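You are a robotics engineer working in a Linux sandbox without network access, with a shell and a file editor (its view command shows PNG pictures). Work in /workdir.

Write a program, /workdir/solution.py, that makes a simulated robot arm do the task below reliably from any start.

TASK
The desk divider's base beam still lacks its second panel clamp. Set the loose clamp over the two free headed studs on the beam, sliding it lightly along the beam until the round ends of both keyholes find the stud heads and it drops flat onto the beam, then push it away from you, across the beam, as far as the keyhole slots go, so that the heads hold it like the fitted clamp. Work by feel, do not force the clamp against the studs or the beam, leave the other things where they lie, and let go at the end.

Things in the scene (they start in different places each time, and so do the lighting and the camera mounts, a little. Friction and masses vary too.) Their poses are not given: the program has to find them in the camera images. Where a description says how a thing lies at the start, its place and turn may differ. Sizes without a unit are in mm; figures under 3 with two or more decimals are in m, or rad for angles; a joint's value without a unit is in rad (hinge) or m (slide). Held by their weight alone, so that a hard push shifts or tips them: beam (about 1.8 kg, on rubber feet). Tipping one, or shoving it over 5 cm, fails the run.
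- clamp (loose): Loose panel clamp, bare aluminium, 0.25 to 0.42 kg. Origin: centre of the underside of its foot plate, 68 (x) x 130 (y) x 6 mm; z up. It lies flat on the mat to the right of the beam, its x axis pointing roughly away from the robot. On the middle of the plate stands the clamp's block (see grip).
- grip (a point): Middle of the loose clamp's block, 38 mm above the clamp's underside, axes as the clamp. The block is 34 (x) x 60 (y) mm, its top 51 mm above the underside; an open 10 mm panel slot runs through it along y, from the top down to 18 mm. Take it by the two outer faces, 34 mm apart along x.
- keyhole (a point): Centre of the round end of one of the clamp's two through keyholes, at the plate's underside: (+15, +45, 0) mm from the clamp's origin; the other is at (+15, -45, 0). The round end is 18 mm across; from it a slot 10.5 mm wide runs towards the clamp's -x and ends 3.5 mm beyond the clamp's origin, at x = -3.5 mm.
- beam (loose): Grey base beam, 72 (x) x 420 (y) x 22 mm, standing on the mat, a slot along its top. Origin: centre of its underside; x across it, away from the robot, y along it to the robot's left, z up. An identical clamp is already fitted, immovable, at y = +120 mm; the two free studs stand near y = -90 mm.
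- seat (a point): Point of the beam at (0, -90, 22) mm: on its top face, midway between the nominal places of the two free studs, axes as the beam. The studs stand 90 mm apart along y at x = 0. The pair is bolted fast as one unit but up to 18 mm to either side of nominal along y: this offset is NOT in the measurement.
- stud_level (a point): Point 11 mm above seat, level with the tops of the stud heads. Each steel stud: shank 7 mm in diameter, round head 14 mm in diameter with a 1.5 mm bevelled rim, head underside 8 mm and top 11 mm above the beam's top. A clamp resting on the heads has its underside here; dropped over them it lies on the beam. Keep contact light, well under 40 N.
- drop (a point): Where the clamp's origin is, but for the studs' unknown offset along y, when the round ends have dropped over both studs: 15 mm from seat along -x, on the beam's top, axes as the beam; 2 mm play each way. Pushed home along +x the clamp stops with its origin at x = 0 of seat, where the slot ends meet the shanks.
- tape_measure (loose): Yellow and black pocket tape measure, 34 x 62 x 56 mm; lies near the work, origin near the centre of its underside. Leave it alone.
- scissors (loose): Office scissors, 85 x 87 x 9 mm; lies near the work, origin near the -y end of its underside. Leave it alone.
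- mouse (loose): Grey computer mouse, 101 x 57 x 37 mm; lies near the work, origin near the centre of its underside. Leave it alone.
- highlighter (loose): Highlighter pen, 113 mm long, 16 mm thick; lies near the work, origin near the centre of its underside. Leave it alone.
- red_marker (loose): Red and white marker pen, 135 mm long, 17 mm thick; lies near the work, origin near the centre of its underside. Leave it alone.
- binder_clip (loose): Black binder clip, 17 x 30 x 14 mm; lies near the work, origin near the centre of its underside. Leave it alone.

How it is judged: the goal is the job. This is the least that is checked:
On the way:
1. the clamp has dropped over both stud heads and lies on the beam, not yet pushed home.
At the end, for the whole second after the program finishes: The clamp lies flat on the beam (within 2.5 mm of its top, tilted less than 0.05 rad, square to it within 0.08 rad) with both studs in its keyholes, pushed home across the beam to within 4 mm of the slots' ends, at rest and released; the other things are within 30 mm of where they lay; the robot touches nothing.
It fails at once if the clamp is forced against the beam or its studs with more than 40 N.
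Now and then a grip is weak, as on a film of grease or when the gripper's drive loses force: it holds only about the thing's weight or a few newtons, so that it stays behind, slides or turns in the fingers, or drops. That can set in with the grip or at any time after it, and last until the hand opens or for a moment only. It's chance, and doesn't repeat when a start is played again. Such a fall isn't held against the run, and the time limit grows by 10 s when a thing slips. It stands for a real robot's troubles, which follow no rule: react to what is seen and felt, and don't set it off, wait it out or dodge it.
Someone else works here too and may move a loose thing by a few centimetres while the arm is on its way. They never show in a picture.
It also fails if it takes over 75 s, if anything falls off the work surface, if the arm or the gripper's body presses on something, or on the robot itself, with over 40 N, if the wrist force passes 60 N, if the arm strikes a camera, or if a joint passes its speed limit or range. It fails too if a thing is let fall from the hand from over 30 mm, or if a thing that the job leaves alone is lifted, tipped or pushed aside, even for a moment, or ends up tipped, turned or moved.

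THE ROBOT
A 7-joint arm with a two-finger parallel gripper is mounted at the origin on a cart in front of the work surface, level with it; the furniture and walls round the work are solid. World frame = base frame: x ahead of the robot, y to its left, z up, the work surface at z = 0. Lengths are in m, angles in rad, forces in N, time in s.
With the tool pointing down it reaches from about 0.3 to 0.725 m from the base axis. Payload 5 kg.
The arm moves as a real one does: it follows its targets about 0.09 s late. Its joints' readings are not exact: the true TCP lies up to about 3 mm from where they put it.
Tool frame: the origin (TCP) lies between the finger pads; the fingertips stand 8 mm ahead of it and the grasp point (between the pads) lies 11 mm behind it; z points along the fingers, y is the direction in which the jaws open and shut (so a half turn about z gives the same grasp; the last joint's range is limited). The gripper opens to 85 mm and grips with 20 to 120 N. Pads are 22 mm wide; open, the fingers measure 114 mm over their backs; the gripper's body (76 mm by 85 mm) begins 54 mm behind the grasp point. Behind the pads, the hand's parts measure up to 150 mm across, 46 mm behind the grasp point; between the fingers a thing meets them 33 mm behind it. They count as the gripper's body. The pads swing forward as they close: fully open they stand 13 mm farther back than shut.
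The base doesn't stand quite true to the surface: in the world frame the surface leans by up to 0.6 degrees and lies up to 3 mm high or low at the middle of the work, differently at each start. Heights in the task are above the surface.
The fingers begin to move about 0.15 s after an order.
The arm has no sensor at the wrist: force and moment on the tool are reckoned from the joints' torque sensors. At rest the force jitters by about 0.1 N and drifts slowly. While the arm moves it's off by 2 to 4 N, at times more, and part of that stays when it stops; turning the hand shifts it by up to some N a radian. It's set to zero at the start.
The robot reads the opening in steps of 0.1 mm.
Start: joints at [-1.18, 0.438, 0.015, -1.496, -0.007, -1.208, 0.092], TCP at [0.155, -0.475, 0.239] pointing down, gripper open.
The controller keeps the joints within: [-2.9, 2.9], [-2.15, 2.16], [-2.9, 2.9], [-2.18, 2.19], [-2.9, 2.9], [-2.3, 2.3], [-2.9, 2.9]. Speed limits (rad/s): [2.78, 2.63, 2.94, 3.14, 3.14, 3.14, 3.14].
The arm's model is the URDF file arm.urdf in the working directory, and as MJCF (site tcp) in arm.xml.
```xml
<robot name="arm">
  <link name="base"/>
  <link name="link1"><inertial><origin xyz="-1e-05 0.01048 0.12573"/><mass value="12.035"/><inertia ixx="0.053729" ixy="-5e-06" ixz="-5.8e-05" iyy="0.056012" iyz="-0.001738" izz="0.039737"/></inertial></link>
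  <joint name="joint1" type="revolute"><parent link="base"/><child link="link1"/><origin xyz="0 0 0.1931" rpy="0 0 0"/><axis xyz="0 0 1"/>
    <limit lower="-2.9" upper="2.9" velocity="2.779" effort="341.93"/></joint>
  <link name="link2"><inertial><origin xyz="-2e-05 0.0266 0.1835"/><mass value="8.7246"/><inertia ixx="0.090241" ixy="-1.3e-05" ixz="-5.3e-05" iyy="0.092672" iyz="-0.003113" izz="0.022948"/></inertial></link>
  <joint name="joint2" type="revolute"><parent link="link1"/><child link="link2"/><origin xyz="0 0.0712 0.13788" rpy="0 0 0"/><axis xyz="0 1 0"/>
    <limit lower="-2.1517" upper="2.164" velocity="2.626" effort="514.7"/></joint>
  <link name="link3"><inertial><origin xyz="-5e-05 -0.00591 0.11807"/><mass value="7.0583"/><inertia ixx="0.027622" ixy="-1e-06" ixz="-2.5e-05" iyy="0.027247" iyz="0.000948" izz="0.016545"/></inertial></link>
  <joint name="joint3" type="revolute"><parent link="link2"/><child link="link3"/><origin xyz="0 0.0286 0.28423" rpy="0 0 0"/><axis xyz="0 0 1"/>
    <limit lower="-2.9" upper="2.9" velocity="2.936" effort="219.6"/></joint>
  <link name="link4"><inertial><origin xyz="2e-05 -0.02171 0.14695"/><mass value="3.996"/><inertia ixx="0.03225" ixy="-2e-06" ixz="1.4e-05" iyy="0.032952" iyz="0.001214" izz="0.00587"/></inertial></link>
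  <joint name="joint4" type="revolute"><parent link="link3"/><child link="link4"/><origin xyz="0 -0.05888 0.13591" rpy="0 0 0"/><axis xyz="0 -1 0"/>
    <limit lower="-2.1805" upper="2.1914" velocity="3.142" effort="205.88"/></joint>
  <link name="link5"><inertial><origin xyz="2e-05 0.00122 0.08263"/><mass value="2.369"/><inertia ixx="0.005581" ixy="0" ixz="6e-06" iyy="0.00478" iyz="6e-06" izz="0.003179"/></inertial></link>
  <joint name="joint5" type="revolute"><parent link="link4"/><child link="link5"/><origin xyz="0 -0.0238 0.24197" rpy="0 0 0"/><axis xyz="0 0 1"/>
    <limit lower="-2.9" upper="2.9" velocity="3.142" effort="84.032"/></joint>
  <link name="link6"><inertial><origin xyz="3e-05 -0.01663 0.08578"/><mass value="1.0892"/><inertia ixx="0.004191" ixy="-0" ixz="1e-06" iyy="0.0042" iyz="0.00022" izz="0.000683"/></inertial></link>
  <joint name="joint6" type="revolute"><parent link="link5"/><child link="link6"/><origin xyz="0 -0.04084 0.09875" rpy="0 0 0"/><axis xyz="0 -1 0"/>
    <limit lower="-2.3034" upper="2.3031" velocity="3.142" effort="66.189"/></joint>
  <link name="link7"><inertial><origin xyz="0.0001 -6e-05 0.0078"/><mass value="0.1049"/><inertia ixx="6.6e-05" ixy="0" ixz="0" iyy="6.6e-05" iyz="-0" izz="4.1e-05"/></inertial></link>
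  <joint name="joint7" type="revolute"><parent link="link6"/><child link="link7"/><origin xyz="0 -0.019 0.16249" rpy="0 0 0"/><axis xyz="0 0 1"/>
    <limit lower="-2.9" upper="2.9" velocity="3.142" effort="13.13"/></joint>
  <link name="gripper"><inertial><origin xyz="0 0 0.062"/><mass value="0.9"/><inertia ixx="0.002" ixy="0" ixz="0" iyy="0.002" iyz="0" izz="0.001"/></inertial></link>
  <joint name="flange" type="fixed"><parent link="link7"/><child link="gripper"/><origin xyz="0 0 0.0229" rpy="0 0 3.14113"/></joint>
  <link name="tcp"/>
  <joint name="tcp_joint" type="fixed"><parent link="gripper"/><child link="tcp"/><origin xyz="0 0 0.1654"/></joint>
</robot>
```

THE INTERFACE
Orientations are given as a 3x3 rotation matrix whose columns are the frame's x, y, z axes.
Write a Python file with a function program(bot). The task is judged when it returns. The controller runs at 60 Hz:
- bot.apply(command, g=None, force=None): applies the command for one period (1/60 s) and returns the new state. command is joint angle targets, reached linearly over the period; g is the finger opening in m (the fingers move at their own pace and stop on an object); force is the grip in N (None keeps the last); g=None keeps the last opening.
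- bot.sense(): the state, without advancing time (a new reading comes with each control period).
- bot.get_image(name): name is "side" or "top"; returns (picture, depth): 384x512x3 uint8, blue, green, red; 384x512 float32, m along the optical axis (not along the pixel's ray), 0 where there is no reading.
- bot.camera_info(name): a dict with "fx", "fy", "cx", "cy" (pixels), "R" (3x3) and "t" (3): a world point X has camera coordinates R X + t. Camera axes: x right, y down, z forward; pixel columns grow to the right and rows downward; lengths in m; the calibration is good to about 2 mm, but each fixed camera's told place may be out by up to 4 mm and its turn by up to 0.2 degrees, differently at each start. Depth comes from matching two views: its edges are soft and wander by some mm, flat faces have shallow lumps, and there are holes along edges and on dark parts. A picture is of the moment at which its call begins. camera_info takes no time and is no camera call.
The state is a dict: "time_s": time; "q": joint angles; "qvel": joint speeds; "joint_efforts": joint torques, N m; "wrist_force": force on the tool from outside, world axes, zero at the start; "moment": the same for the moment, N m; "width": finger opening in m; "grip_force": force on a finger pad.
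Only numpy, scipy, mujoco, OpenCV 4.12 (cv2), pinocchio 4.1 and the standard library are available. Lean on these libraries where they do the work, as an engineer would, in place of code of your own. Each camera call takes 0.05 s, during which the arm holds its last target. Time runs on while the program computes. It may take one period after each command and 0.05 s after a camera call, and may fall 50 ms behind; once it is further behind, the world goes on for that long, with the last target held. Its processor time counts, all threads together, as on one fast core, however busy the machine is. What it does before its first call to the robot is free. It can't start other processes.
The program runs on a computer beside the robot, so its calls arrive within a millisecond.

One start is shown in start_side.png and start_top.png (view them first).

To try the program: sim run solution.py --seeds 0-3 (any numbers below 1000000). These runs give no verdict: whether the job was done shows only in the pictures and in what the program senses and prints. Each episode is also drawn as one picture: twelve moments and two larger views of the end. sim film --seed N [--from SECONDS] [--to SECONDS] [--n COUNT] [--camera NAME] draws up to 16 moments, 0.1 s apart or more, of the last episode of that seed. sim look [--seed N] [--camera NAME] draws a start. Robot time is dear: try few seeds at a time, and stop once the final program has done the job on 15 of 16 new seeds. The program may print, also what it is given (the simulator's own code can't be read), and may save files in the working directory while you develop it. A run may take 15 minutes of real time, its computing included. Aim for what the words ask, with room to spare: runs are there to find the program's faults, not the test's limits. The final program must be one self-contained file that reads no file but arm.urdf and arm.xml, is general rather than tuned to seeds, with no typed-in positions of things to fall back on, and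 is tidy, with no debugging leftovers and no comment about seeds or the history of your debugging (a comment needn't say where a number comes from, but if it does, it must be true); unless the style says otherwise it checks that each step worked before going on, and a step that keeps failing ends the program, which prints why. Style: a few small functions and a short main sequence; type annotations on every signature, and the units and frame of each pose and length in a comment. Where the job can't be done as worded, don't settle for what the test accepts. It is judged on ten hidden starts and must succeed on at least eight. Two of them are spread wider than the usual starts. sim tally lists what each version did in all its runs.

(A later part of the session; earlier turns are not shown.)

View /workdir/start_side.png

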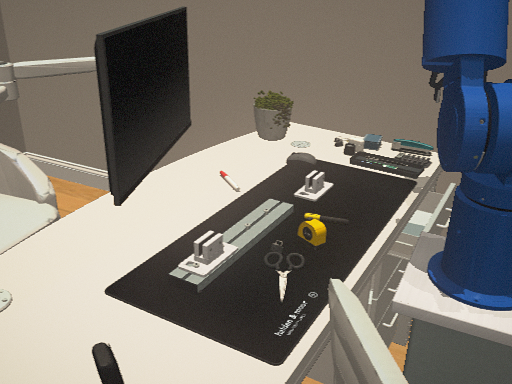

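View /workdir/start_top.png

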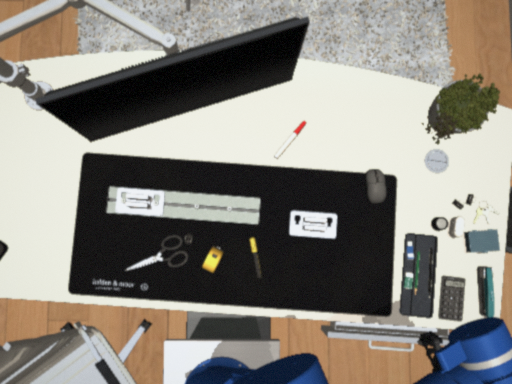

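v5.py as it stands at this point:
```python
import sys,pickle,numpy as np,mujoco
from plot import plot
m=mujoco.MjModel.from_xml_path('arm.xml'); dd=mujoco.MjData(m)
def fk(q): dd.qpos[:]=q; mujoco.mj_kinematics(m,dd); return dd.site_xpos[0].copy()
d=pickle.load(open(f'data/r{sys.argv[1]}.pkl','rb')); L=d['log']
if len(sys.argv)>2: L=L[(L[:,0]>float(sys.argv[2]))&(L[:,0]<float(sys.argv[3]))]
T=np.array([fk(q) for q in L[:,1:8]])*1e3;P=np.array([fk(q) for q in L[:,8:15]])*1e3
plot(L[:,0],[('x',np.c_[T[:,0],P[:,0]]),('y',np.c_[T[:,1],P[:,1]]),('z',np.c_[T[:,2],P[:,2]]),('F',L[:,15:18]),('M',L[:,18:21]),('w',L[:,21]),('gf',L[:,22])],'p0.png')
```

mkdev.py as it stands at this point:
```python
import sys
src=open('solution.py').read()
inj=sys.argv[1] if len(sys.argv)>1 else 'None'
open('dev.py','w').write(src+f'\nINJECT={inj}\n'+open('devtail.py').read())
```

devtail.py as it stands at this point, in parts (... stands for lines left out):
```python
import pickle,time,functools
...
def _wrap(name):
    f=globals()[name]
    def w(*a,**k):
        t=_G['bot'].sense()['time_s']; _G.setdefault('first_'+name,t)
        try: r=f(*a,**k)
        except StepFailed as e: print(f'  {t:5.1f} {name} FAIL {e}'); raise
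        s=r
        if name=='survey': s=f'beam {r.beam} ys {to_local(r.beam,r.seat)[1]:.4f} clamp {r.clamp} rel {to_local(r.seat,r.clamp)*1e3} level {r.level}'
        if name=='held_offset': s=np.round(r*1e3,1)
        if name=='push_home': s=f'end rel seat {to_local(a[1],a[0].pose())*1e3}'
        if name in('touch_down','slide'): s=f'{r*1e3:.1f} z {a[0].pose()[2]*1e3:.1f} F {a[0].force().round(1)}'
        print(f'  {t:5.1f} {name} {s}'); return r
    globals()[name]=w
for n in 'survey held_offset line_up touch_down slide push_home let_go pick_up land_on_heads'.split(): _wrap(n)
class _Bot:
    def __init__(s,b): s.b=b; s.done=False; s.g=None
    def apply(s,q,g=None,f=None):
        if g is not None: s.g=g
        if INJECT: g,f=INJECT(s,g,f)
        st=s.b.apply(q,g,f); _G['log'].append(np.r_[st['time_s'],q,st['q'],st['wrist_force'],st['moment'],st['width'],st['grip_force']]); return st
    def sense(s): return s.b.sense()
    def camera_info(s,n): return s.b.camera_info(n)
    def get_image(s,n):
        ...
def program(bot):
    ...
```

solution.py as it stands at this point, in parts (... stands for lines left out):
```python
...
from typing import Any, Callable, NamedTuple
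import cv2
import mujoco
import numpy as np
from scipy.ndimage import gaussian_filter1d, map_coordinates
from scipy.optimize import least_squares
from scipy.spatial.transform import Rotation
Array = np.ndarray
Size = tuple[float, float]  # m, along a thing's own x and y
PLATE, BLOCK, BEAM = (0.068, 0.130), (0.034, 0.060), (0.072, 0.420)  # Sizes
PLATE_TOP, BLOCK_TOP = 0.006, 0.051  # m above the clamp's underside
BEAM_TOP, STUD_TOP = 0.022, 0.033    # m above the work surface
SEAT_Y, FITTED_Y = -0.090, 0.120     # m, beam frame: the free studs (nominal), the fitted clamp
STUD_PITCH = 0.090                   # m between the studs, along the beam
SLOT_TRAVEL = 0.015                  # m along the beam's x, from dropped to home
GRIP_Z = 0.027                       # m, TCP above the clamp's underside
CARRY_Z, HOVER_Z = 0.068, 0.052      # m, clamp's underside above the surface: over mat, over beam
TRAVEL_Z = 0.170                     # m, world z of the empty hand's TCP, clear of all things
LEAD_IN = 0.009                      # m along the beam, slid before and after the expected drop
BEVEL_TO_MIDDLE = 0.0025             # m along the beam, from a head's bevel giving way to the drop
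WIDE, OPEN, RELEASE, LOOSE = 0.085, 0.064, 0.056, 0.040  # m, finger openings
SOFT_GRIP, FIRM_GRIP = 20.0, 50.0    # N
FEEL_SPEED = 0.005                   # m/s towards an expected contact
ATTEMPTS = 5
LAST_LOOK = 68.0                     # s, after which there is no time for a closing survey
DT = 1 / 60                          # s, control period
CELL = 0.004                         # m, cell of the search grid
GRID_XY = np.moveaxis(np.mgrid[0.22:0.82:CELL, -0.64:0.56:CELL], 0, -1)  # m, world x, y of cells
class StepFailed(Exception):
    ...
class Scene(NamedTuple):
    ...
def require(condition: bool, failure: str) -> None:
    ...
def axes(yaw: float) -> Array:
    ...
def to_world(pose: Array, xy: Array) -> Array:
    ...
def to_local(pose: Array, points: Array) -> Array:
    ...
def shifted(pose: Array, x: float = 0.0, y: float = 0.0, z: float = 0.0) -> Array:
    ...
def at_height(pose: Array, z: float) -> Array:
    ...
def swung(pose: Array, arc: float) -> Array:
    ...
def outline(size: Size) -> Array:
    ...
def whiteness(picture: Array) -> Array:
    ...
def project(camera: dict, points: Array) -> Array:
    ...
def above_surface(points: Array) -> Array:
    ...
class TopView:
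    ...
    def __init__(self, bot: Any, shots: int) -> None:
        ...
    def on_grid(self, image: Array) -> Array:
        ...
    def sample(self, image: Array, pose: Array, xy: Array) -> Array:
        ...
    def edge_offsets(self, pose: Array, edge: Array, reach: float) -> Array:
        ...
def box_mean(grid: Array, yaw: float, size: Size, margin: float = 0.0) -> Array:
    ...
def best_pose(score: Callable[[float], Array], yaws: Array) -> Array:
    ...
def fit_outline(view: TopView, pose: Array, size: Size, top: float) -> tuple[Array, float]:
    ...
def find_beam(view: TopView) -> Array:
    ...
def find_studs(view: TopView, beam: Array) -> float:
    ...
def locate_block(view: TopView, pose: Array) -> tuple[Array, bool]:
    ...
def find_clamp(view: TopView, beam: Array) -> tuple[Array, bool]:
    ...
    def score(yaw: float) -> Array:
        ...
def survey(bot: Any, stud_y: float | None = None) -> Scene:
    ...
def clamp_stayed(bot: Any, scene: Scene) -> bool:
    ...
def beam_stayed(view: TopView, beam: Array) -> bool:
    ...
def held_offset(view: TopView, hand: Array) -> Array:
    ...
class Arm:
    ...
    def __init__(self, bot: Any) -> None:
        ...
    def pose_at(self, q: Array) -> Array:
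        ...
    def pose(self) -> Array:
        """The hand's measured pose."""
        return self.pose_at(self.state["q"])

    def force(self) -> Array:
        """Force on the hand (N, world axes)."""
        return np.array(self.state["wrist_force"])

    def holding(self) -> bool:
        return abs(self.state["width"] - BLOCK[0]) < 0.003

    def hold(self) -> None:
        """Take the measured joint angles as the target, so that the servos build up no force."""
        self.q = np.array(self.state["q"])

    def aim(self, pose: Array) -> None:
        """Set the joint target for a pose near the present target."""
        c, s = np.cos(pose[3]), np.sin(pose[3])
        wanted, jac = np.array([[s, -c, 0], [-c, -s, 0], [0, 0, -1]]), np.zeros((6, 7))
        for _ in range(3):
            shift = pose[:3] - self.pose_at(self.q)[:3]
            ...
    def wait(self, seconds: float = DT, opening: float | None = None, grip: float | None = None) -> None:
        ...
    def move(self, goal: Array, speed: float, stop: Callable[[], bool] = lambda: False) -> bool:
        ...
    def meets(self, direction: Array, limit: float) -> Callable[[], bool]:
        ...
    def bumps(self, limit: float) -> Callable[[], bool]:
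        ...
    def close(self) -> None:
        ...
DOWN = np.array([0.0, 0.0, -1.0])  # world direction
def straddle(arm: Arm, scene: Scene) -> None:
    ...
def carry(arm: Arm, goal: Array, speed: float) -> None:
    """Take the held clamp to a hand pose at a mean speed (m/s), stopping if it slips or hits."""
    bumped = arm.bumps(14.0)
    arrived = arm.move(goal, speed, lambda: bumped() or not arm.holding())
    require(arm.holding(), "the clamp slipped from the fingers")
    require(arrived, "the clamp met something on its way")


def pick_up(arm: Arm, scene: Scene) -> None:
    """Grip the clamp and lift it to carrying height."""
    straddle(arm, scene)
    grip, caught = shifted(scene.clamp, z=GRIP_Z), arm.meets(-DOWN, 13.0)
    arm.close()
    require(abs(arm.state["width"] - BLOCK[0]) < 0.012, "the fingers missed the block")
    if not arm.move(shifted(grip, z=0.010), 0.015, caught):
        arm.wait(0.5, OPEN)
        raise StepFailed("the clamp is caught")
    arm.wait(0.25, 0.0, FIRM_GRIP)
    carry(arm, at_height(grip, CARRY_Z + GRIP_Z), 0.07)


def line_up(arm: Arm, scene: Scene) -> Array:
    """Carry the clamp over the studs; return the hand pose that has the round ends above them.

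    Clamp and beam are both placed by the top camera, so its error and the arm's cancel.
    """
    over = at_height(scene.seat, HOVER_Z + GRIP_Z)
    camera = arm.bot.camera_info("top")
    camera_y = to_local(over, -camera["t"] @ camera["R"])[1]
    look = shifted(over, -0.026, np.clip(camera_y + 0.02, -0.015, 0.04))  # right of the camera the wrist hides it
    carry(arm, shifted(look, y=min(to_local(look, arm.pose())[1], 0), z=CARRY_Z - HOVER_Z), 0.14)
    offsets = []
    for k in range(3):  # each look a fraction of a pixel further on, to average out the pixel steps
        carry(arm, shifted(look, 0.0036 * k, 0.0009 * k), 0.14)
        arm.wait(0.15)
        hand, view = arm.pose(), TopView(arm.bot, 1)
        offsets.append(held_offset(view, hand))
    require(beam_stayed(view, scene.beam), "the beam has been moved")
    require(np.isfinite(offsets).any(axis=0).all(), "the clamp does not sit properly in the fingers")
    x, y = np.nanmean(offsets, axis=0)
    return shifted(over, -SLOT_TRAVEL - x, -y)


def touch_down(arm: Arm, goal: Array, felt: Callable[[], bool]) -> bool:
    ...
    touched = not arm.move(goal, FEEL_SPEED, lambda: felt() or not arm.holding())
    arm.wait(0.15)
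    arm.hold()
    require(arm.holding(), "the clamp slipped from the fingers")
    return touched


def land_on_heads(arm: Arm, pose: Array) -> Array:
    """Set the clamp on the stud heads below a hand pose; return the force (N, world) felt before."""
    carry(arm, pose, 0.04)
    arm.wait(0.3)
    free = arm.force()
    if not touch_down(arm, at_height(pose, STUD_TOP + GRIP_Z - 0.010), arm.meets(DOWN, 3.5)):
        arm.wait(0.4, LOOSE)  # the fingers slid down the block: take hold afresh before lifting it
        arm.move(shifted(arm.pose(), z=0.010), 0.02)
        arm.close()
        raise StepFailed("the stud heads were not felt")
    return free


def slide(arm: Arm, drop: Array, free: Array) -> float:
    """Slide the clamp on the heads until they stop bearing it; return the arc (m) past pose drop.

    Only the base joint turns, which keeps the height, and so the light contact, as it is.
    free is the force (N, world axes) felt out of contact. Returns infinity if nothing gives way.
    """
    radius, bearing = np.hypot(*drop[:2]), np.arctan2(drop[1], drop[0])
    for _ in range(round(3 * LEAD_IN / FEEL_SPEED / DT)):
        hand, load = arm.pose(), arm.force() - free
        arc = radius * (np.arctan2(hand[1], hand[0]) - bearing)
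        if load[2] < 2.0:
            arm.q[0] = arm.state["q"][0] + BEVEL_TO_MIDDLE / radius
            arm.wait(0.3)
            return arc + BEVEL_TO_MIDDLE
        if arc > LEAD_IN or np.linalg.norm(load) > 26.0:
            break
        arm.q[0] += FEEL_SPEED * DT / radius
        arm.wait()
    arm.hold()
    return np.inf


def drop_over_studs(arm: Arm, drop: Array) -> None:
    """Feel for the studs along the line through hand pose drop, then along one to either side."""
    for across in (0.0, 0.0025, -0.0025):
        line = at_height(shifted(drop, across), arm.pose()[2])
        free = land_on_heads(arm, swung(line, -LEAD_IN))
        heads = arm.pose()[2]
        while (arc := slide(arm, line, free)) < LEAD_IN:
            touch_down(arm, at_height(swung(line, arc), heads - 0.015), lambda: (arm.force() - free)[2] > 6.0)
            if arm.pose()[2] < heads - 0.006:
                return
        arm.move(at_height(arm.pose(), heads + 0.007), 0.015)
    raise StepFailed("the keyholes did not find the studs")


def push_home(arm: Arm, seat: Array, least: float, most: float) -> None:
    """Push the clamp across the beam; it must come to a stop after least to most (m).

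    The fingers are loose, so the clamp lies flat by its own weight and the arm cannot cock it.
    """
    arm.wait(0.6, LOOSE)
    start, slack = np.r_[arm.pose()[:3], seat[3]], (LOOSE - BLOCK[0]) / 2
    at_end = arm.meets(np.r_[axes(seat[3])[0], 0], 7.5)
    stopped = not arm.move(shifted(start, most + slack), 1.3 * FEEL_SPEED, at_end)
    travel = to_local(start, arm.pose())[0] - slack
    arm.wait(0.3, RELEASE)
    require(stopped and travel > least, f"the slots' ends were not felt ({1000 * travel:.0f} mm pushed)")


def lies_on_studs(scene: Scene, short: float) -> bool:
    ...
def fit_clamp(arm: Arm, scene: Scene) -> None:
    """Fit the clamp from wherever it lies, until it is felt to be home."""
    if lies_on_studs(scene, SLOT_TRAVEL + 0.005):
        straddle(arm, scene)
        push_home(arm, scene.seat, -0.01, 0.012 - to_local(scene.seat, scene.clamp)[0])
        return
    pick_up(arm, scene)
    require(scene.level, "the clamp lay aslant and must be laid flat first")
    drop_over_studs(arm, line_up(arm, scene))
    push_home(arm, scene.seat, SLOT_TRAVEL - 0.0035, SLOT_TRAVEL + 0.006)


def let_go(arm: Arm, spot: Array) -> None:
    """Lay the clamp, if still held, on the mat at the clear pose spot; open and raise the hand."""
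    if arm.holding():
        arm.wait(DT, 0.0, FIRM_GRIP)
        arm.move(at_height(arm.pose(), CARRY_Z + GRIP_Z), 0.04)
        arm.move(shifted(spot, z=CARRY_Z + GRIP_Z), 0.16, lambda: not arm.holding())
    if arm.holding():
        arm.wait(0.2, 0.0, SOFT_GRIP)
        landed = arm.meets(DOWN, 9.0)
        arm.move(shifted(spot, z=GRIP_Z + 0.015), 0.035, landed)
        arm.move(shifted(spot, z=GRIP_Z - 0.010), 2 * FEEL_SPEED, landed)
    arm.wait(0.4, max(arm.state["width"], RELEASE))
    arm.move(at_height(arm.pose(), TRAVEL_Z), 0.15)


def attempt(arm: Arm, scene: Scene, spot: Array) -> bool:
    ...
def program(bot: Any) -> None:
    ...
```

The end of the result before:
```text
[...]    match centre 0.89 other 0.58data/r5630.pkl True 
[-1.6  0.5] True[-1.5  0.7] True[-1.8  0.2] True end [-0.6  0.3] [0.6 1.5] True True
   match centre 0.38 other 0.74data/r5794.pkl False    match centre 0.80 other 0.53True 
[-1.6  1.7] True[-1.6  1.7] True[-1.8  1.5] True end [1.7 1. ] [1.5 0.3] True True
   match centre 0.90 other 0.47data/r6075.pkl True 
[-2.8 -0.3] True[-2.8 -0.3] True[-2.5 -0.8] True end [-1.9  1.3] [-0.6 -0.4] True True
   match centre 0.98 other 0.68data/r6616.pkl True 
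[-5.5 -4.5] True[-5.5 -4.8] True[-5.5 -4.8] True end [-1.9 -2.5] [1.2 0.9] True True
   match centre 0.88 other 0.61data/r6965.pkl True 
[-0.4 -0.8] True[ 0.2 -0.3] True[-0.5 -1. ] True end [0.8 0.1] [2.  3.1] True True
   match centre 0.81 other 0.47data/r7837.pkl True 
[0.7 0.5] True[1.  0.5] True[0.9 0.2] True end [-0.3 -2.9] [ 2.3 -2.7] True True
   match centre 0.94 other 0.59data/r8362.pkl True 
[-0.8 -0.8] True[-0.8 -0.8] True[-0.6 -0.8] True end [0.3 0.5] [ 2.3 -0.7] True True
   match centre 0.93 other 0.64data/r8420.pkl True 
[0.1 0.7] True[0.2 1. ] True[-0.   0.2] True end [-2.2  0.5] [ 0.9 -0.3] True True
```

```bash
cd /workdir; python3 - <<'E'
t=open('devtail.py').read()
t=t.replace("        if INJECT: g,f=INJECT(s,g,f)\n","""        mask=False
        if INJECT:
            ph,delay,dur=INJECT; now=s.b.sense()['time_s']; t0=_G.get('first_'+ph,1e9)+delay
            if t0<=now<t0+dur and (s.g<0.03): g=0.0365
            elif g is None: g=s.g
            mask=t0<=now<t0+dur+0.2 and s.g<0.03
""").replace("; return st\n","; return dict(st,width=0.0333) if mask else st\n").replace("land_on_heads'","land_on_heads push_home'" ,0)
open('devtail.py','w').write(t)
E
run(){ python3 mkdev.py "$2"; cp dev.py dev_$1.py; sim run dev_$1.py --seeds $1 > out_$1.txt 2>&1; }
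run 20 "('line_up',0.3,0.35)"; run 21 "('held_offset',-0.75,0.35)"; run 22 "('held_offset',0.2,0.35)"; run 23 "('slide',0.1,3.5)"; run 24 "('line_up',0.5,0.05)"; cat out_2[0-4].txt | grep -v held_off
```

```text
seed 20: ran (58.23 s, 3.47 s of it while the program computed)
  peaks (forces smoothed over 0.04 s; joint_speed as a share of its limit): {'wrist_N': 13.61, 'joint_speed': 0.42}; upsets: ['clamp was moved 26 mm at 2.0 s']
  printed:
        0.0 survey beam [0.521  0.1771 0.     0.0081] ys -0.0947 clamp [ 0.4938 -0.2969  0.      0.6546] rel [ -31.1026 -379.1205] level True
        1.1 pick_up FAIL the clamp has been moved
    Step failed: the clamp has been moved.
        3.6 let_go None
        6.0 survey beam [0.5211 0.1771 0.     0.0077] ys -0.0947 clamp [ 0.4723 -0.2812  0.      0.6527] rel [ -52.3423 -363.2121] level True
        6.7 pick_up FAIL the clamp slipped from the fingers
    Step failed: the clamp slipped from the fingers.
       13.6 let_go None
       15.9 survey beam [0.5211 0.1771 0.     0.0078] ys -0.0947 clamp [ 0.4672 -0.285   0.      0.6485] rel [ -57.5004 -367.0254] level True
       16.9 pick_up None
       24.1 line_up FAIL the clamp slipped from the fingers
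    Step failed: the clamp slipped from the fingers.
       24.9 let_go None
       27.1 survey beam [0.5211 0.1771 0.     0.0079] ys -0.0947 clamp [ 0.4928 -0.2904  0.      0.2898] rel [ -31.9973 -372.5485] level True
       28.1 pick_up None
       35.4 line_up [0.5087 0.0819 0.079  0.0079]
       40.2 touch_down 1000.0 z 58.5 F [ 1.1 -0.1  4.7]
       39.6 land_on_heads [ 0.1443  1.9832 -2.0285]
       44.5 slide 0.3 z 58.5 F [ 2.8  0.4 -1.6]
       46.1 touch_down 1000.0 z 47.5 F [ 1.1 -2.5 10.6]
       48.6 push_home end rel seat [ 5.4589 -0.2897]
       52.5 let_go None
       56.0 survey beam [0.5214 0.177  0.     0.0098] ys -0.0947 clamp [0.5238 0.0839 0.0224 0.0082] rel [1.4346 1.5019] level True
    The clamp is home.
    key 7326
seed 20 drawn, picture: /workdir/pics/film_27_20.png
1 run
seed 21: ran (31.52 s, 1.69 s of it while the program computed)
  peaks (forces smoothed over 0.04 s; joint_speed as a share of its limit): {'wrist_N': 16.76, 'joint_speed': 0.39}
  printed:
        0.0 survey beam [0.5377 0.0743 0.     0.0453] ys -0.1002 clamp [ 0.3169 -0.3802  0.      0.2689] rel [-241.1802 -343.827 ] level True
        1.2 pick_up None
        7.7 line_up [ 0.5248 -0.028   0.079   0.0453]
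       13.4 touch_down 1000.0 z 57.0 F [0.9 1.1 8.1]
       12.8 land_on_heads [ 1.6921  0.4054 -2.8184]
       18.0 slide -0.2 z 56.9 F [ 2.7 -0.5 -2.2]
       19.7 touch_down 1000.0 z 46.0 F [ 0.   0.1 13.6]
       22.1 push_home end rel seat [ 0.8132 -2.237 ]
       26.0 let_go None
       29.2 survey beam [0.5379 0.0743 0.     0.0458] ys -0.1002 clamp [ 0.5407 -0.0265  0.0233  0.0434] rel [-1.7992 -0.6455] level True
    The clamp is home.
    key 8607
seed 21 drawn, picture: /workdir/pics/film_28_21.png
1 run
seed 22: ran (48.32 s, 1.9 s of it while the program computed)
  peaks (forces smoothed over 0.04 s; joint_speed as a share of its limit): {'wrist_N': 37.05, 'joint_speed': 0.53}
  printed:
        0.0 survey beam [0.4829 0.1614 0.     0.0462] ys -0.0907 clamp [ 0.5402 -0.2054  0.     -0.5156] rel [  40.3053 -278.2778] level True
        1.0 pick_up None
        8.6 line_up FAIL the clamp met something on its way
    Step failed: the clamp met something on its way.
       12.2 let_go None
       18.4 survey beam [0.4829 0.1613 0.     0.0462] ys -0.0907 clamp [ 0.542  -0.2061  0.     -0.5208] rel [  42.1562 -279.0386] level True
       19.2 pick_up None
       26.8 line_up [0.473  0.0685 0.079  0.0462]
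       31.2 touch_down 1000.0 z 59.9 F [-0.6  0.6  6.4]
       30.6 land_on_heads [-0.0162 -0.6836 -3.4158]
       35.2 slide -2.8 z 59.9 F [ 0.4 -1.  -5.2]
       36.4 touch_down 1000.0 z 49.0 F [-1.6  0.1 16.2]
       38.8 push_home end rel seat [ 4.6648 -4.3745]
       42.8 let_go None
       46.1 survey beam [0.483  0.1613 0.     0.0469] ys -0.0907 clamp [0.4859 0.0672 0.0227 0.0445] rel [-1.4303 -3.5049] level True
    The clamp is home.
    key 6816
seed 22 drawn, picture: /workdir/pics/film_29_22.png
1 run
seed 23: ran (37.01 s, 2.23 s of it while the program computed)
  peaks (forces smoothed over 0.04 s; joint_speed as a share of its limit): {'wrist_N': 23.1, 'joint_speed': 0.43}; upsets: ['clamp was moved 27 mm at 1.6 s']
  printed:
        0.0 survey beam [ 0.5489  0.1832  0.     -0.0628] ys -0.0790 clamp [ 0.4692 -0.3703  0.      0.0161] rel [ -44.8675 -478.3628] level True
        0.9 pick_up FAIL the clamp has been moved
    Step failed: the clamp has been moved.
        3.3 let_go None
        5.4 survey beam [ 0.5489  0.1832  0.     -0.0627] ys -0.0790 clamp [ 0.4904 -0.3533  0.      0.0121] rel [ -24.742 -460.043] level True
        6.4 pick_up None
       13.5 line_up [ 0.5268  0.1039  0.079  -0.0627]
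       18.9 touch_down 1000.0 z 58.3 F [-1.2 -0.1  5.7]
       18.3 land_on_heads [-0.3886 -0.0963 -3.2199]
       23.2 slide -0.3 z 58.2 F [ 0.9 -1.1  0.3]
       24.8 touch_down 1000.0 z 47.8 F [-2.5  0.4 24.2]
       27.1 push_home end rel seat [ 1.6627 -1.5876]
       31.1 let_go None
       34.6 survey beam [ 0.5493  0.1832  0.     -0.0615] ys -0.0790 clamp [ 0.5434  0.1063  0.0205 -0.0612] rel [-1.1124  1.8839] level True
    The clamp is home.
    key 9807
seed 23 drawn, picture: /workdir/pics/film_30_23.png
1 run
seed 24: ran (56.24 s, 3.44 s of it while the program computed)
  peaks (forces smoothed over 0.04 s; joint_speed as a share of its limit): {'wrist_N': 14.4, 'joint_speed': 0.63}; upsets: ['clamp was moved 35 mm at 2.2 s']
  printed:
        0.0 survey beam [0.4987 0.1803 0.     0.0313] ys -0.1006 clamp [ 0.4863 -0.3176  0.     -0.6261] rel [ -27.8875 -396.7378] level True
        1.3 pick_up FAIL the clamp has been moved
    Step failed: the clamp has been moved.
        3.8 let_go None
        6.1 survey beam [0.4987 0.1803 0.     0.0312] ys -0.1006 clamp [ 0.4546 -0.3321  0.     -0.6272] rel [ -59.9779 -410.169 ] level True
        6.9 pick_up FAIL the clamp slipped from the fingers
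    Step failed: the clamp slipped from the fingers.
       13.5 let_go None
       15.9 survey beam [0.4987 0.1803 0.     0.0312] ys -0.1006 clamp [ 0.4484 -0.3279  0.     -0.6326] rel [ -66.0596 -405.8037] level True
       16.7 pick_up None
       23.7 line_up FAIL the clamp slipped from the fingers
    Step failed: the clamp slipped from the fingers.
       24.5 let_go None
       26.6 survey beam [0.4987 0.1803 0.     0.0312] ys -0.1006 clamp [ 0.4899 -0.3303  0.     -0.2366] rel [ -24.7469 -409.4362] level True
       27.4 pick_up None
       34.5 line_up [0.4904 0.0781 0.079  0.0312]
       39.6 touch_down 1000.0 z 63.8 F [-2.  -0.8 10.4]
       39.0 land_on_heads [-0.9067  0.041  -0.5833]
       42.8 slide -2.0 z 63.7 F [-1.3 -0.8 -3.4]
       44.2 touch_down 1000.0 z 52.9 F [-5.   3.2 14.3]
       46.6 push_home end rel seat [ 7.2507 -3.6503]
       50.6 let_go None
       54.0 survey beam [0.4989 0.1803 0.     0.032 ] ys -0.1006 clamp [0.5034 0.0788 0.0228 0.0352] rel [ 1.2348 -1.0467] level True
    The clamp is home.
    key 4895
seed 24 drawn, picture: /workdir/pics/film_31_24.png
1 run
```

```bash
cd /workdir; python3 v5.py 7326 10 14.5; cp p0.png p1.png; python3 v5.py 6816 10 17; python3 -c "
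import pickle,numpy as np
np.set_printoptions(precision=3,suppress=True,linewidth=200)
L=pickle.load(open('data/r4895.pkl','rb'))['log']; print(L[(L[:,0]>11)&(L[:,0]<14)][::6][:,[0,15,16,17,21,22]]*[1,1,1,1,1e3,1])"; sim film --seed 22 --from 11 --to 16 --n 8
```

View /workdir/p1.png

View /workdir/p0.png

```text
[[11.008 -0.583  1.733  1.458 64.02   0.   ]
 [11.108 -0.553  1.724  1.524 64.02   0.   ]
 [11.208 -0.555  1.73   1.581 64.02   0.   ]
 [11.308 -0.55   1.675  1.613 63.47   0.   ]
 [11.408 -0.561  1.696  1.595 58.52   0.   ]
 [11.508 -0.51   1.714  1.636 53.57   0.   ]
 [11.608 -0.601  1.705  1.59  48.62   0.   ]
 [11.708 -0.299  1.968  1.622 43.56   0.   ]
 [11.808 -0.165  1.791  1.618 38.61   0.   ]
 [11.908 -2.363  5.306 16.866 33.77  18.013]
 [12.008 -0.535  2.795 12.726 33.77  20.658]
 [12.108  0.522  1.345  1.909 33.77  19.997]
 [12.208  0.418  1.391  1.365 33.88  10.73 ]
 [12.308  0.389  1.4    1.37  33.88   9.519]
 [12.408  0.396  1.439  1.341 33.88   9.49 ]
 [12.508  0.362  1.4    1.334 33.88   9.487]
 [12.608  0.507  1.343  0.083 33.88   9.19 ]
 [12.708  0.728  1.142 -0.686 33.88   8.289]
 [12.808 -0.219  0.973 -1.108 33.88   7.318]
 [12.908 -0.487  1.036 -1.503 33.88   8.724]
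 [13.008 -0.378  0.81  -1.668 33.77   9.45 ]
 [13.108 -1.161  1.03  -1.596 33.77   9.492]
 [13.208 -0.793  0.51  -1.17  33.77   9.521]
 [13.308  0.199  0.117 -1.704 33.77   9.446]
 [13.408 -1.24   1.287 -1.076 33.77   9.496]
 [13.508 -2.103  2.095 -2.681 33.33   9.403]
 [13.608 -1.03   1.105  0.169 18.81   0.   ]
 [13.708 -2.131  1.185 -2.144  6.82   0.   ]
 [13.808 -1.704  0.569 -0.322 21.23   0.   ]
 [13.908 -1.957  0.338  0.429 36.19   0.   ]]
picture: /workdir/pics/part_0_22.png
```

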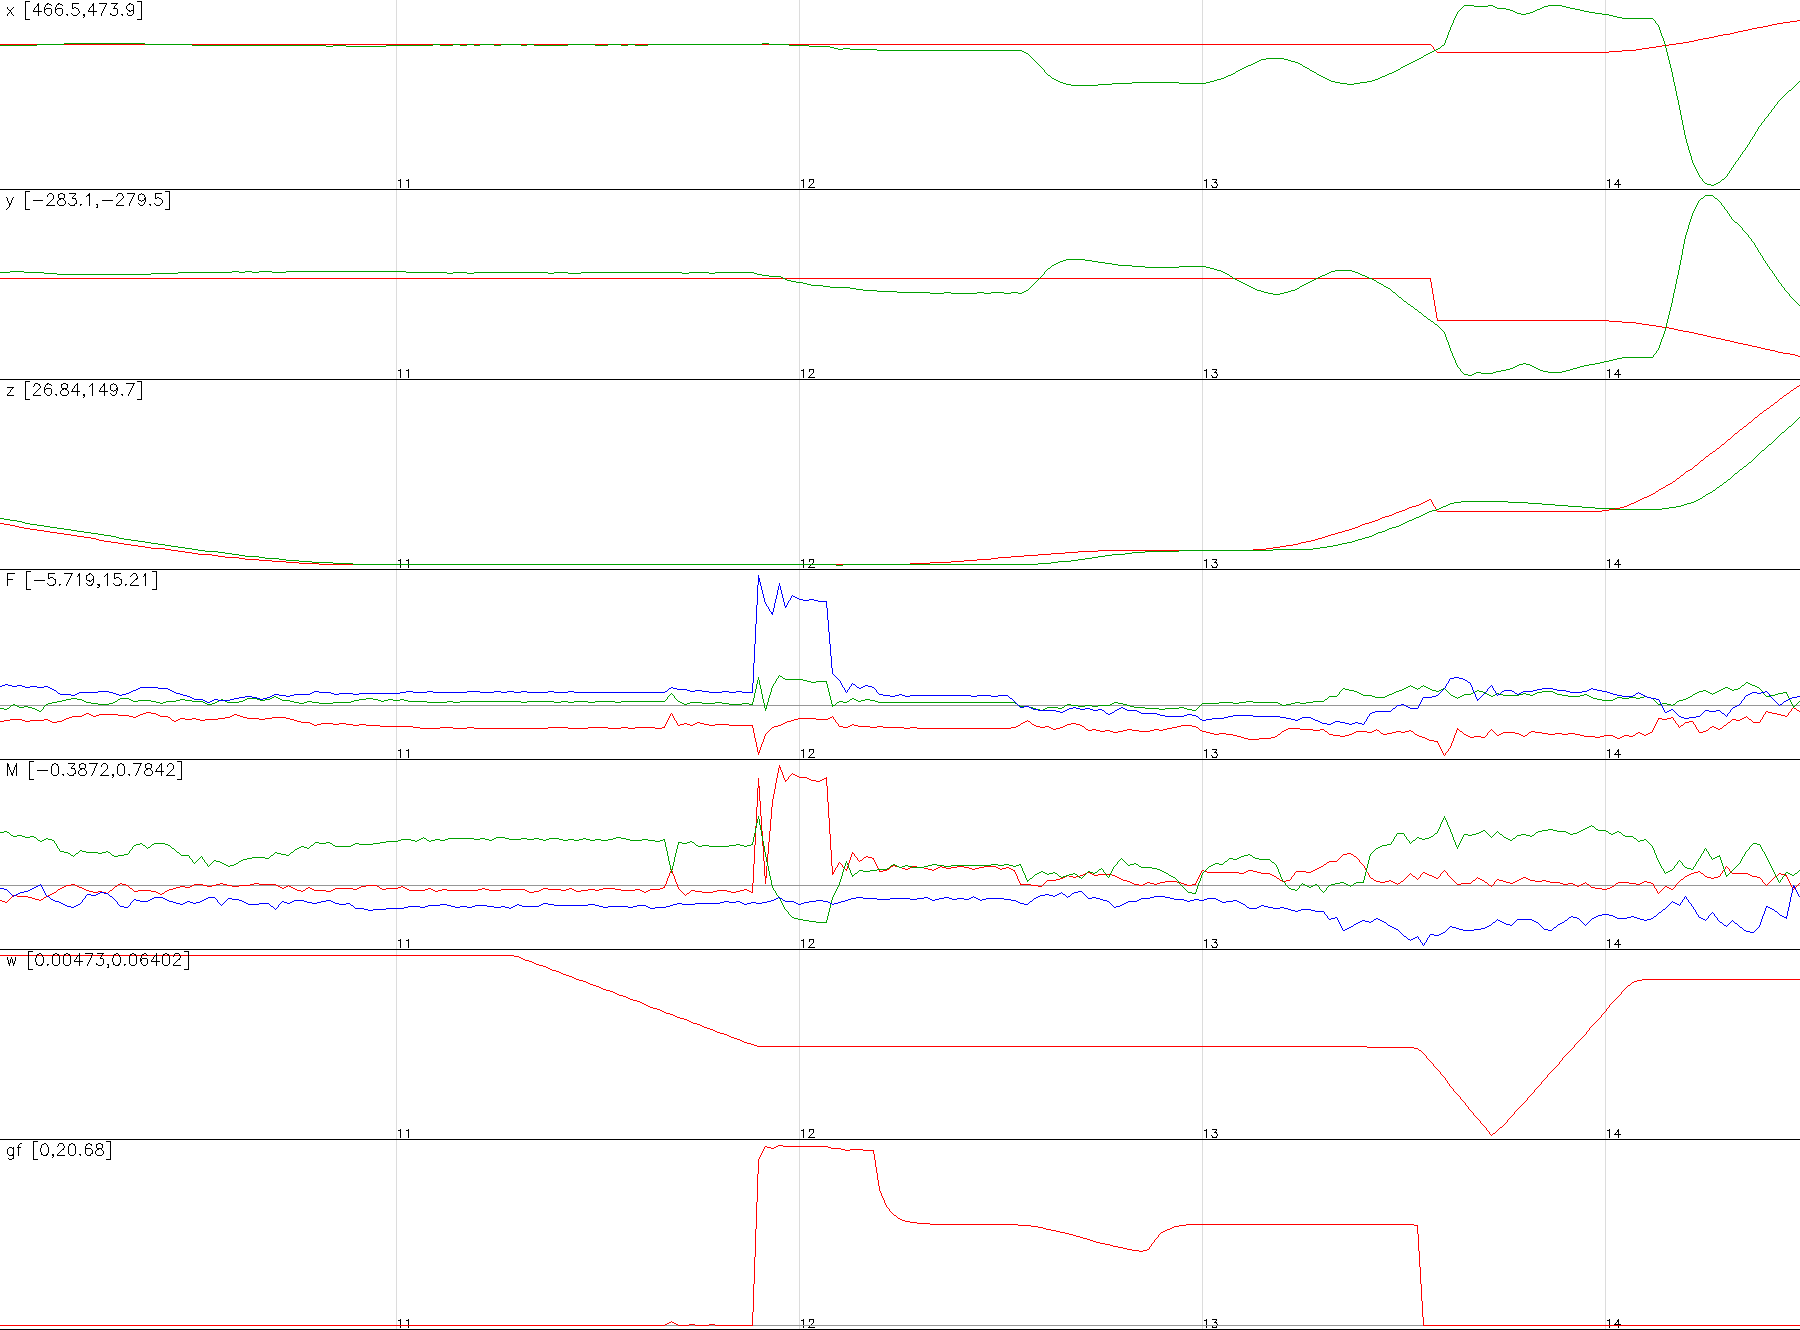

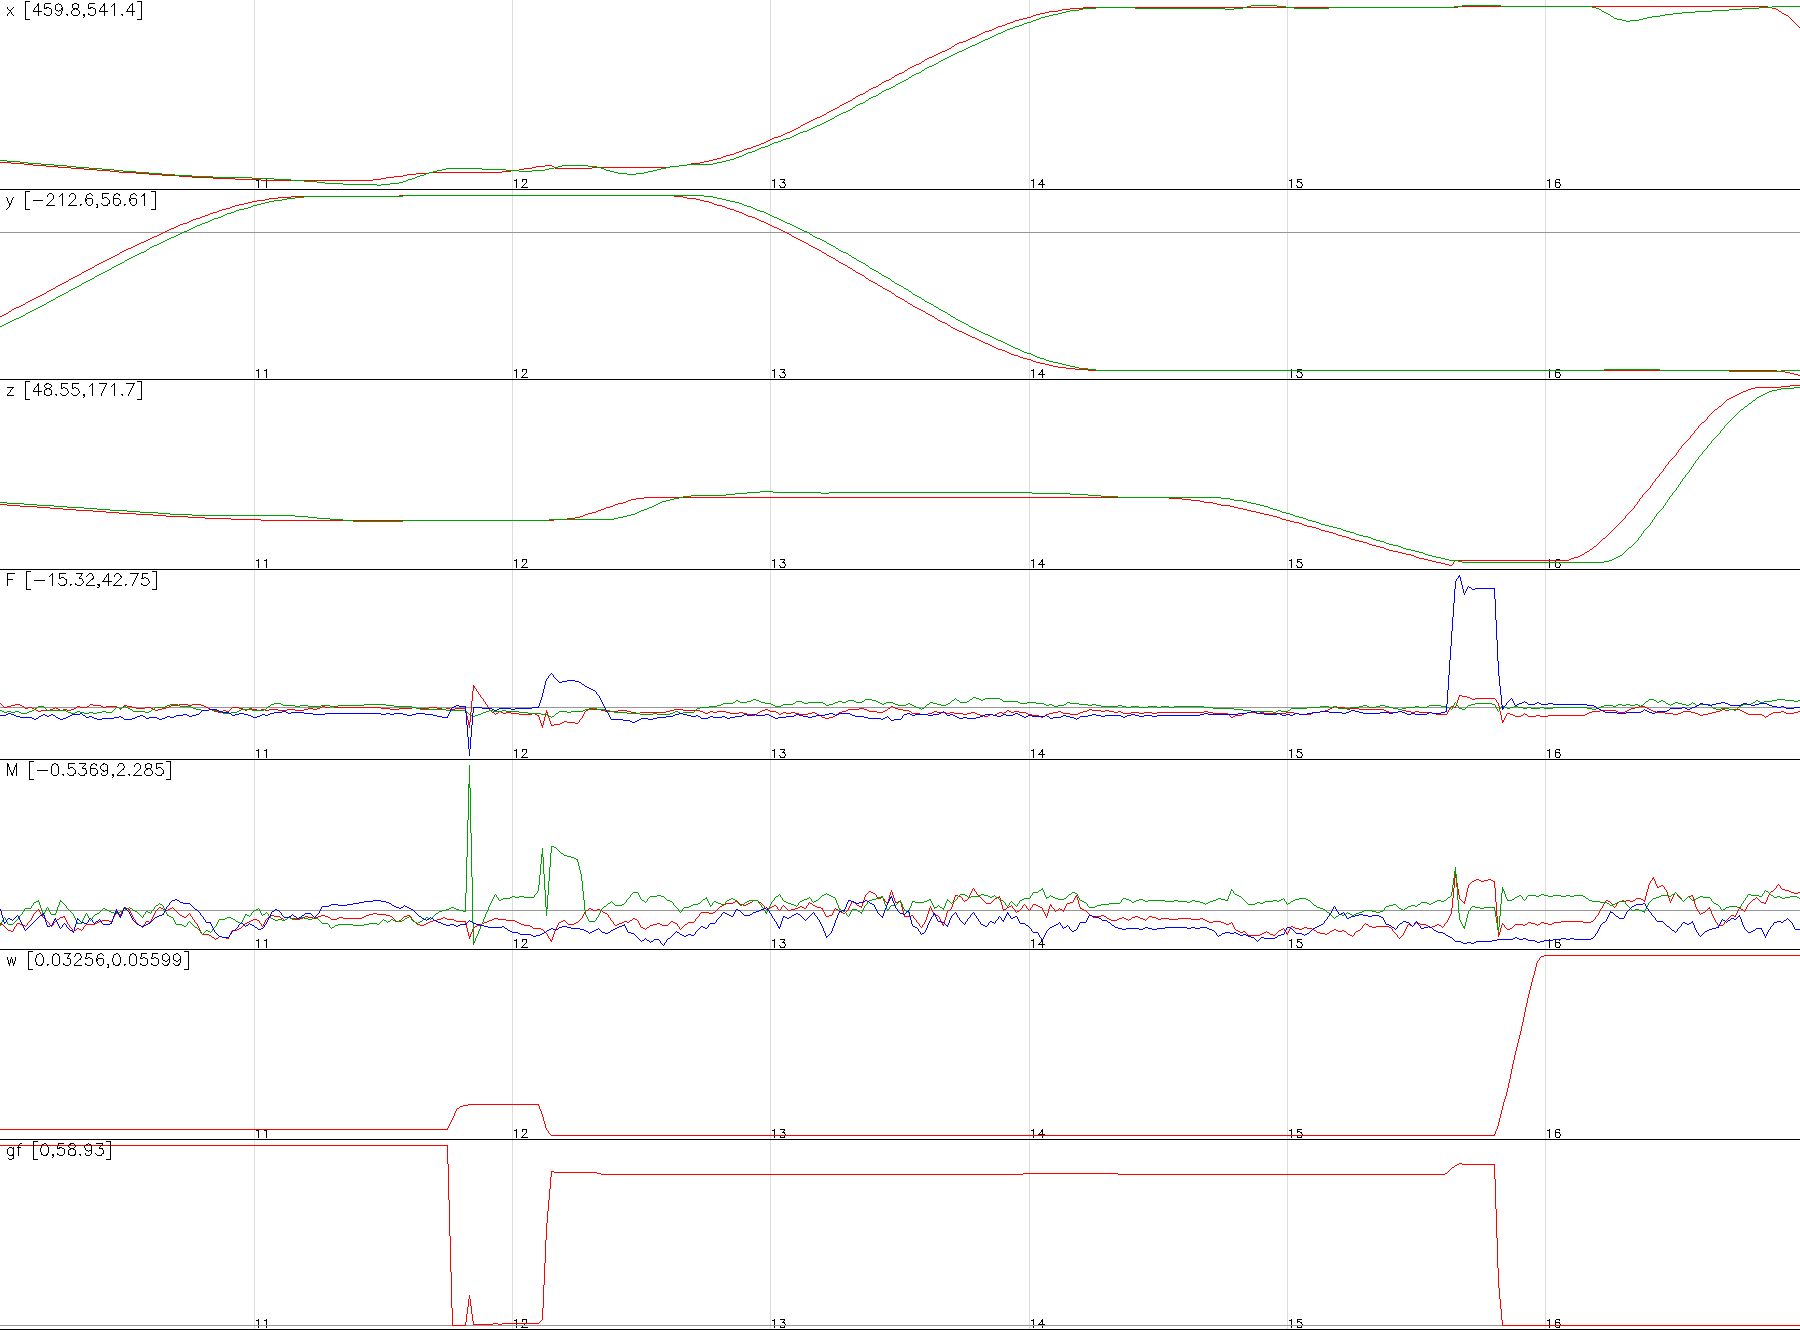

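```bash
cd /workdir; python3 - <<'E'
s=open('solution.py').read()
def rep(a,b):
    global s
    assert s.count(a)==1,(a,s.count(a)); s=s.replace(a,b)
def block(a,b,new):
    global s
    i=s.index(a); j=s.index(b,i) if b else len(s); s=s[:i]+new+s[j:]
rep('''    def holding(self) -> bool:
        return abs(self.state["width"] - BLOCK[0]) < 0.003
''','''    def holding(self) -> bool:
        """Whether the fingers are shut on the clamp's block."""
        return abs(self.state["width"] - BLOCK[0]) < 0.003

    def grip_is_weak(self) -> bool:
        """Whether the pads press with clearly less than the least force ever ordered."""
        return self.state["grip_force"] < 0.75 * SOFT_GRIP
''')
block("def pick_up(","def line_up(",'''def regrip(arm: Arm, z: float) -> None:
    """Let the supported clamp settle between loose fingers; close again with the TCP at z (m)."""
    arm.wait(0.4, LOOSE)
    arm.move(at_height(arm.pose_at(arm.q), z), 0.02, arm.bumps(8.0))
    arm.close()


def lift(arm: Arm, z: float) -> None:
    """Ease the clamp off its support, tighten the grip and raise the TCP to z (m)."""
    pose = arm.pose_at(arm.q)
    if not arm.move(shifted(pose, z=0.010), 0.015, lambda: arm.force()[2] < -15.0):
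        arm.wait(0.5, OPEN)
        raise StepFailed("the clamp is caught")
    arm.wait(0.25, 0.0, FIRM_GRIP)
    carry(arm, at_height(pose, z), 0.07)


def pick_up(arm: Arm, scene: Scene) -> None:
    """Grip the clamp and lift it to carrying height."""
    straddle(arm, scene)
    arm.close()
    require(abs(arm.state["width"] - BLOCK[0]) < 0.012, "the fingers missed the block")
    if arm.grip_is_weak():
        print("The grip is weak: taking hold afresh.")
        regrip(arm, scene.clamp[2] + GRIP_Z)
    lift(arm, CARRY_Z + GRIP_Z)
    require(not arm.grip_is_weak(), "the grip is too weak to carry the clamp")


''')
rep("    look = shifted(over, -0.026, np.clip(camera_y + 0.02, -0.015, 0.04))  # right of the camera the wrist hides it\n",
    "    look = shifted(over, -0.026, np.clip(camera_y + 0.02, -0.015, 0.04))\n")
rep("""    Clamp and beam are both placed by the top camera, so its error and the arm's cancel.
""","""    Clamp and beam are both placed by the top camera, so its error and the arm's cancel. The looks
    are taken to the left of that camera, where the wrist leaves the plate's right end in sight.
""")
block("def land_on_heads(","def slide(","")
rep("if arc > LEAD_IN or np.linalg.norm(load) > 26.0:","if arc > LEAD_IN or np.linalg.norm(load) > 26.0 or arm.grip_is_weak():")
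block("def drop_over_studs(","def push_home(",'''def feel_along(arm: Arm, drop: Array) -> bool:
    """Set the clamp on the heads short of hand pose drop and slide it on; True once it has dropped."""
    start = swung(drop, -LEAD_IN)
    carry(arm, start, 0.04)
    arm.wait(0.3)
    free = arm.force()
    if not touch_down(arm, at_height(start, STUD_TOP + GRIP_Z - 0.010), arm.meets(DOWN, 3.5)):
        return False
    heads = arm.pose()[2]
    while (arc := slide(arm, drop, free)) < LEAD_IN:
        bottom = at_height(swung(drop, arc), heads - 0.015)
        touch_down(arm, bottom, lambda: (arm.force() - free)[2] > 6.0)
        if arm.pose()[2] < heads - 0.006:
            return True
    return False


def drop_over_studs(arm: Arm, scene: Scene) -> None:
    """Feel for the studs along the line seen; failing that, look again and try beside it."""
    for across in (0.0, 0.0015, -0.0015):
        if feel_along(arm, shifted(line_up(arm, scene), across)):
            return
        print("The clamp did not drop: taking hold afresh.")
        regrip(arm, STUD_TOP + GRIP_Z)
        lift(arm, CARRY_Z + GRIP_Z)
    raise StepFailed("the keyholes did not find the studs")


''')
rep("drop_over_studs(arm, line_up(arm, scene))","drop_over_studs(arm, scene)")
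rep("""        arm.wait(0.2, 0.0, SOFT_GRIP)
        landed = arm.meets(DOWN, 9.0)
        arm.move(shifted(spot, z=GRIP_Z + 0.015), 0.035, landed)
""","""        landed = arm.meets(DOWN, 8.0)
        arm.move(shifted(spot, z=GRIP_Z + 0.035), 0.05, landed)  # it may have slid this far down
""")
rep("        arm.wait(0.3, 0.0)\n","        arm.wait(0.4, 0.0)\n")
open('solution.py','w').write(s)
t=open('devtail.py').read().replace("land_on_heads","feel_along")
t=t.replace("            if t0<=now","""            if ph=='y':
                if 'scene' in _G and 'first_line_up' in _G and 'ty' not in _G and to_local(_G['scene'].beam,_G['arm'].pose())[1]>delay: _G['ty']=now
                t0=_G.get('ty',1e9)
            if t0<=now""").replace("        try: r=f(*a,**k)","        if name=='line_up': _G['arm'],_G['scene']=a\n        try: r=f(*a,**k)")
open('devtail.py','w').write(t)
E
run(){ python3 mkdev.py "$2"; cp dev.py dev_$1.py; sim run dev_$1.py --seeds $1 > out_$1.txt 2>&1; }
run 30 "('y',-0.27,0.6)"; run 31 "('y',-0.225,0.6)"; run 32 "('y',-0.17,0.6)"; run 33 "('slide',0.3,0.9)"; run 34 "('held_offset',0.2,1.5)"; cat out_3[0-4].txt | grep -v held_off
```

```text
seed 30: ran (31.52 s, 1.31 s of it while the program computed)
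  peaks (forces smoothed over 0.04 s; joint_speed as a share of its limit): {'wrist_N': 15.24, 'joint_speed': 0.4}
  printed:
        0.0 survey beam [0.524  0.1267 0.     0.1422] ys -0.0748 clamp [ 0.5653 -0.3594  0.      0.0183] rel [ -28.0317 -412.1864] level True
        0.8 pick_up None
        8.2 line_up [0.5241 0.0511 0.079  0.1422]
       13.2 touch_down 1000.0 z 58.3 F [-2.7  0.3  7.9]
       12.6 land_on_heads [-2.3909  0.0508 -4.1047]
       17.4 slide 0.8 z 58.2 F [-2.1 -0.8 -3.8]
       19.3 touch_down 1000.0 z 47.3 F [-2.6  1.3 15.4]
       21.8 push_home end rel seat [8.2997 1.1509]
       25.8 let_go None
       29.2 survey beam [0.5245 0.1268 0.     0.1431] ys -0.0748 clamp [0.5337 0.0541 0.0231 0.1438] rel [-1.2796  1.5395] level True
    The clamp is home.
    key 6974
seed 30 drawn, picture: /workdir/pics/film_32_30.png
1 run
seed 31: ran (35.59 s, 2.17 s of it while the program computed)
  peaks (forces smoothed over 0.04 s; joint_speed as a share of its limit): {'wrist_N': 13.33, 'joint_speed': 0.62}; upsets: ['clamp was moved 18 mm at 2.2 s']
  printed:
        0.0 survey beam [0.5297 0.174  0.     0.0286] ys -0.0872 clamp [ 0.4513 -0.3345  0.     -0.5267] rel [ -92.9027 -418.8328] level True
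        1.3 pick_up FAIL the clamp has been moved
    Step failed: the clamp has been moved.
        3.7 let_go None
        5.8 survey beam [0.5297 0.174  0.     0.0287] ys -0.0872 clamp [ 0.4517 -0.3163  0.     -0.5263] rel [ -92.028  -400.6248] level True
        6.6 pick_up None
       13.7 line_up [0.513  0.0879 0.079  0.0287]
       19.0 touch_down 1000.0 z 62.5 F [-2.2  1.1  6.6]
       18.4 land_on_heads [-2.3783  0.1577 -3.0001]
       22.5 slide -1.8 z 62.4 F [-0.8  0.  -3.6]
       23.9 touch_down 1000.0 z 51.6 F [-2.6  1.6 12. ]
       26.3 push_home end rel seat [-1.7334 -0.0755]
       30.1 let_go None
       33.5 survey beam [0.53   0.1741 0.     0.0296] ys -0.0872 clamp [0.5281 0.0821 0.0216 0.0247] rel [-4.675  -4.7077] level True
    The clamp is home.
    key 7337
seed 31 drawn, picture: /workdir/pics/film_33_31.png
1 run
seed 32: ran (29.27 s, 1.44 s of it while the program computed)
  peaks (forces smoothed over 0.04 s; joint_speed as a share of its limit): {'wrist_N': 14.57, 'joint_speed': 0.43}
  printed:
        0.0 survey beam [ 0.5693  0.101   0.     -0.1353] ys -0.0979 clamp [ 0.4317 -0.2864  0.     -0.0192] rel [ -84.0606 -304.5445] level True
        1.0 pick_up None
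        8.1 line_up [ 0.5418  0.0054  0.079  -0.1353]
       12.4 touch_down 1000.0 z 60.9 F [-1.9  0.5  5.8]
       11.8 land_on_heads [-2.2153 -1.3228 -3.4371]
       16.2 slide -1.6 z 60.9 F [-0.2 -1.5 -4.2]
       17.5 touch_down 1000.0 z 50.0 F [-1.3  1.5 11.8]
       19.9 push_home end rel seat [ 3.8464 -2.5667]
       23.8 let_go None
       27.1 survey beam [ 0.5695  0.1009  0.     -0.1346] ys -0.0979 clamp [ 0.5524 -0.0005  0.0206 -0.1348] rel [-3.2677 -4.8862] level True
    The clamp is home.
    key 6612
seed 32 drawn, picture: /workdir/pics/film_34_32.png
1 run
seed 33: ran (50.88 s, 2.37 s of it while the program computed)
  peaks (forces smoothed over 0.04 s; joint_speed as a share of its limit): {'wrist_N': 25.3, 'joint_speed': 0.42}; upsets: ['clamp was moved 18 mm at 2.2 s']
  printed:
        0.0 survey beam [0.5151 0.161  0.     0.0211] ys -0.1091 clamp [ 0.5444 -0.2393  0.      0.6148] rel [  20.8357 -291.7012] level True
        0.8 pick_up FAIL the clamp has been moved
    Step failed: the clamp has been moved.
        3.7 let_go None
        6.2 survey beam [0.5151 0.161  0.     0.0211] ys -0.1091 clamp [ 0.5625 -0.2365  0.      0.6145] rel [  39.0439 -289.2912] level True
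        7.2 pick_up None
       14.8 line_up [0.5031 0.0515 0.079  0.0211]
       19.3 touch_down 1000.0 z 60.2 F [-1.6 -2.6  6.8]
       18.7 land_on_heads [-1.1062 -1.3519 -4.413 ]
       23.2 slide -6.4 z 60.1 F [-1.3 -3.2 -1.6]
       24.0 touch_down 1000.0 z 58.5 F [-1.2 -1.6  6.6]
       24.5 slide inf z 58.6 F [ 1.3 -2.  24.3]
       25.8 touch_down 1000.0 z 59.3 F [-2.4 -1.2  2.9]
       25.2 land_on_heads [-0.6952 -1.0449 -5.8569]
       26.1 slide 3.1 z 59.3 F [ 0.4 -0.7 -4.6]
       28.4 touch_down 1000.0 z 50.8 F [0.5 0.4 7.1]
       30.5 push_home FAIL the slots' ends were not felt (10 mm pushed)
    Step failed: the slots' ends were not felt (10 mm pushed).
       33.7 let_go None
       37.1 survey beam [0.5157 0.1619 0.     0.0242] ys -0.1091 clamp [0.5207 0.0541 0.0222 0.0237] rel [2.3688 1.1463] level True
       44.1 push_home end rel seat [4.1039 1.1119]
       45.4 let_go None
       48.8 survey beam [0.5159 0.1619 0.     0.0246] ys -0.1091 clamp [0.5201 0.0551 0.0213 0.0245] rel [1.5289 2.1982] level True
    The clamp is home.
    key 4704
seed 33 drawn, picture: /workdir/pics/film_35_33.png
1 run
seed 34: ran (38.56 s, 1.91 s of it while the program computed)
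  peaks (forces smoothed over 0.04 s; joint_speed as a share of its limit): {'wrist_N': 13.22, 'joint_speed': 0.4}
  printed:
        0.0 survey beam [0.5527 0.1778 0.     0.062 ] ys -0.0880 clamp [ 0.4833 -0.3076  0.      0.3949] rel [ -99.3064 -392.2004] level True
        0.9 pick_up FAIL the clamp slipped from the fingers
    Step failed: the clamp slipped from the fingers.
        7.7 let_go None
       10.1 survey beam [0.5527 0.1778 0.     0.0618] ys -0.0880 clamp [ 0.4771 -0.3097  0.      0.3921] rel [-105.5718 -393.8576] level True
       11.0 pick_up None
       18.2 line_up [0.5424 0.0916 0.079  0.0618]
       23.3 touch_down 1000.0 z 78.4 F [-4.8 -1.9 10.7]
       22.7 land_on_heads [-0.3192 -0.96   -0.2317]
       23.7 slide -5.3 z 78.4 F [ 1.5 -0.3 -3.1]
       24.1 touch_down 1000.0 z 74.9 F [ 0.7  0.1 11.7]
       25.1 slide 0.2 z 74.9 F [ 1.2  0.3 -2.5]
       26.1 touch_down 1000.0 z 64.7 F [-0.   1.5  9.3]
       28.4 push_home end rel seat [6.417  3.4579]
       33.0 let_go None
       36.4 survey beam [0.5522 0.1776 0.     0.0606] ys -0.0880 clamp [0.5575 0.087  0.0239 0.0614] rel [-0.2666 -2.7634] level True
    The clamp is home.
    key 5705
seed 34 drawn, picture: /workdir/pics/film_36_34.png
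1 run
Traceback (most recent call last):
  File "<stdin>", line 92, in <module>
  File "<stdin>", line 4, in rep
AssertionError: ('        arm.wait(0.3, 0.0)\n', 0)
```

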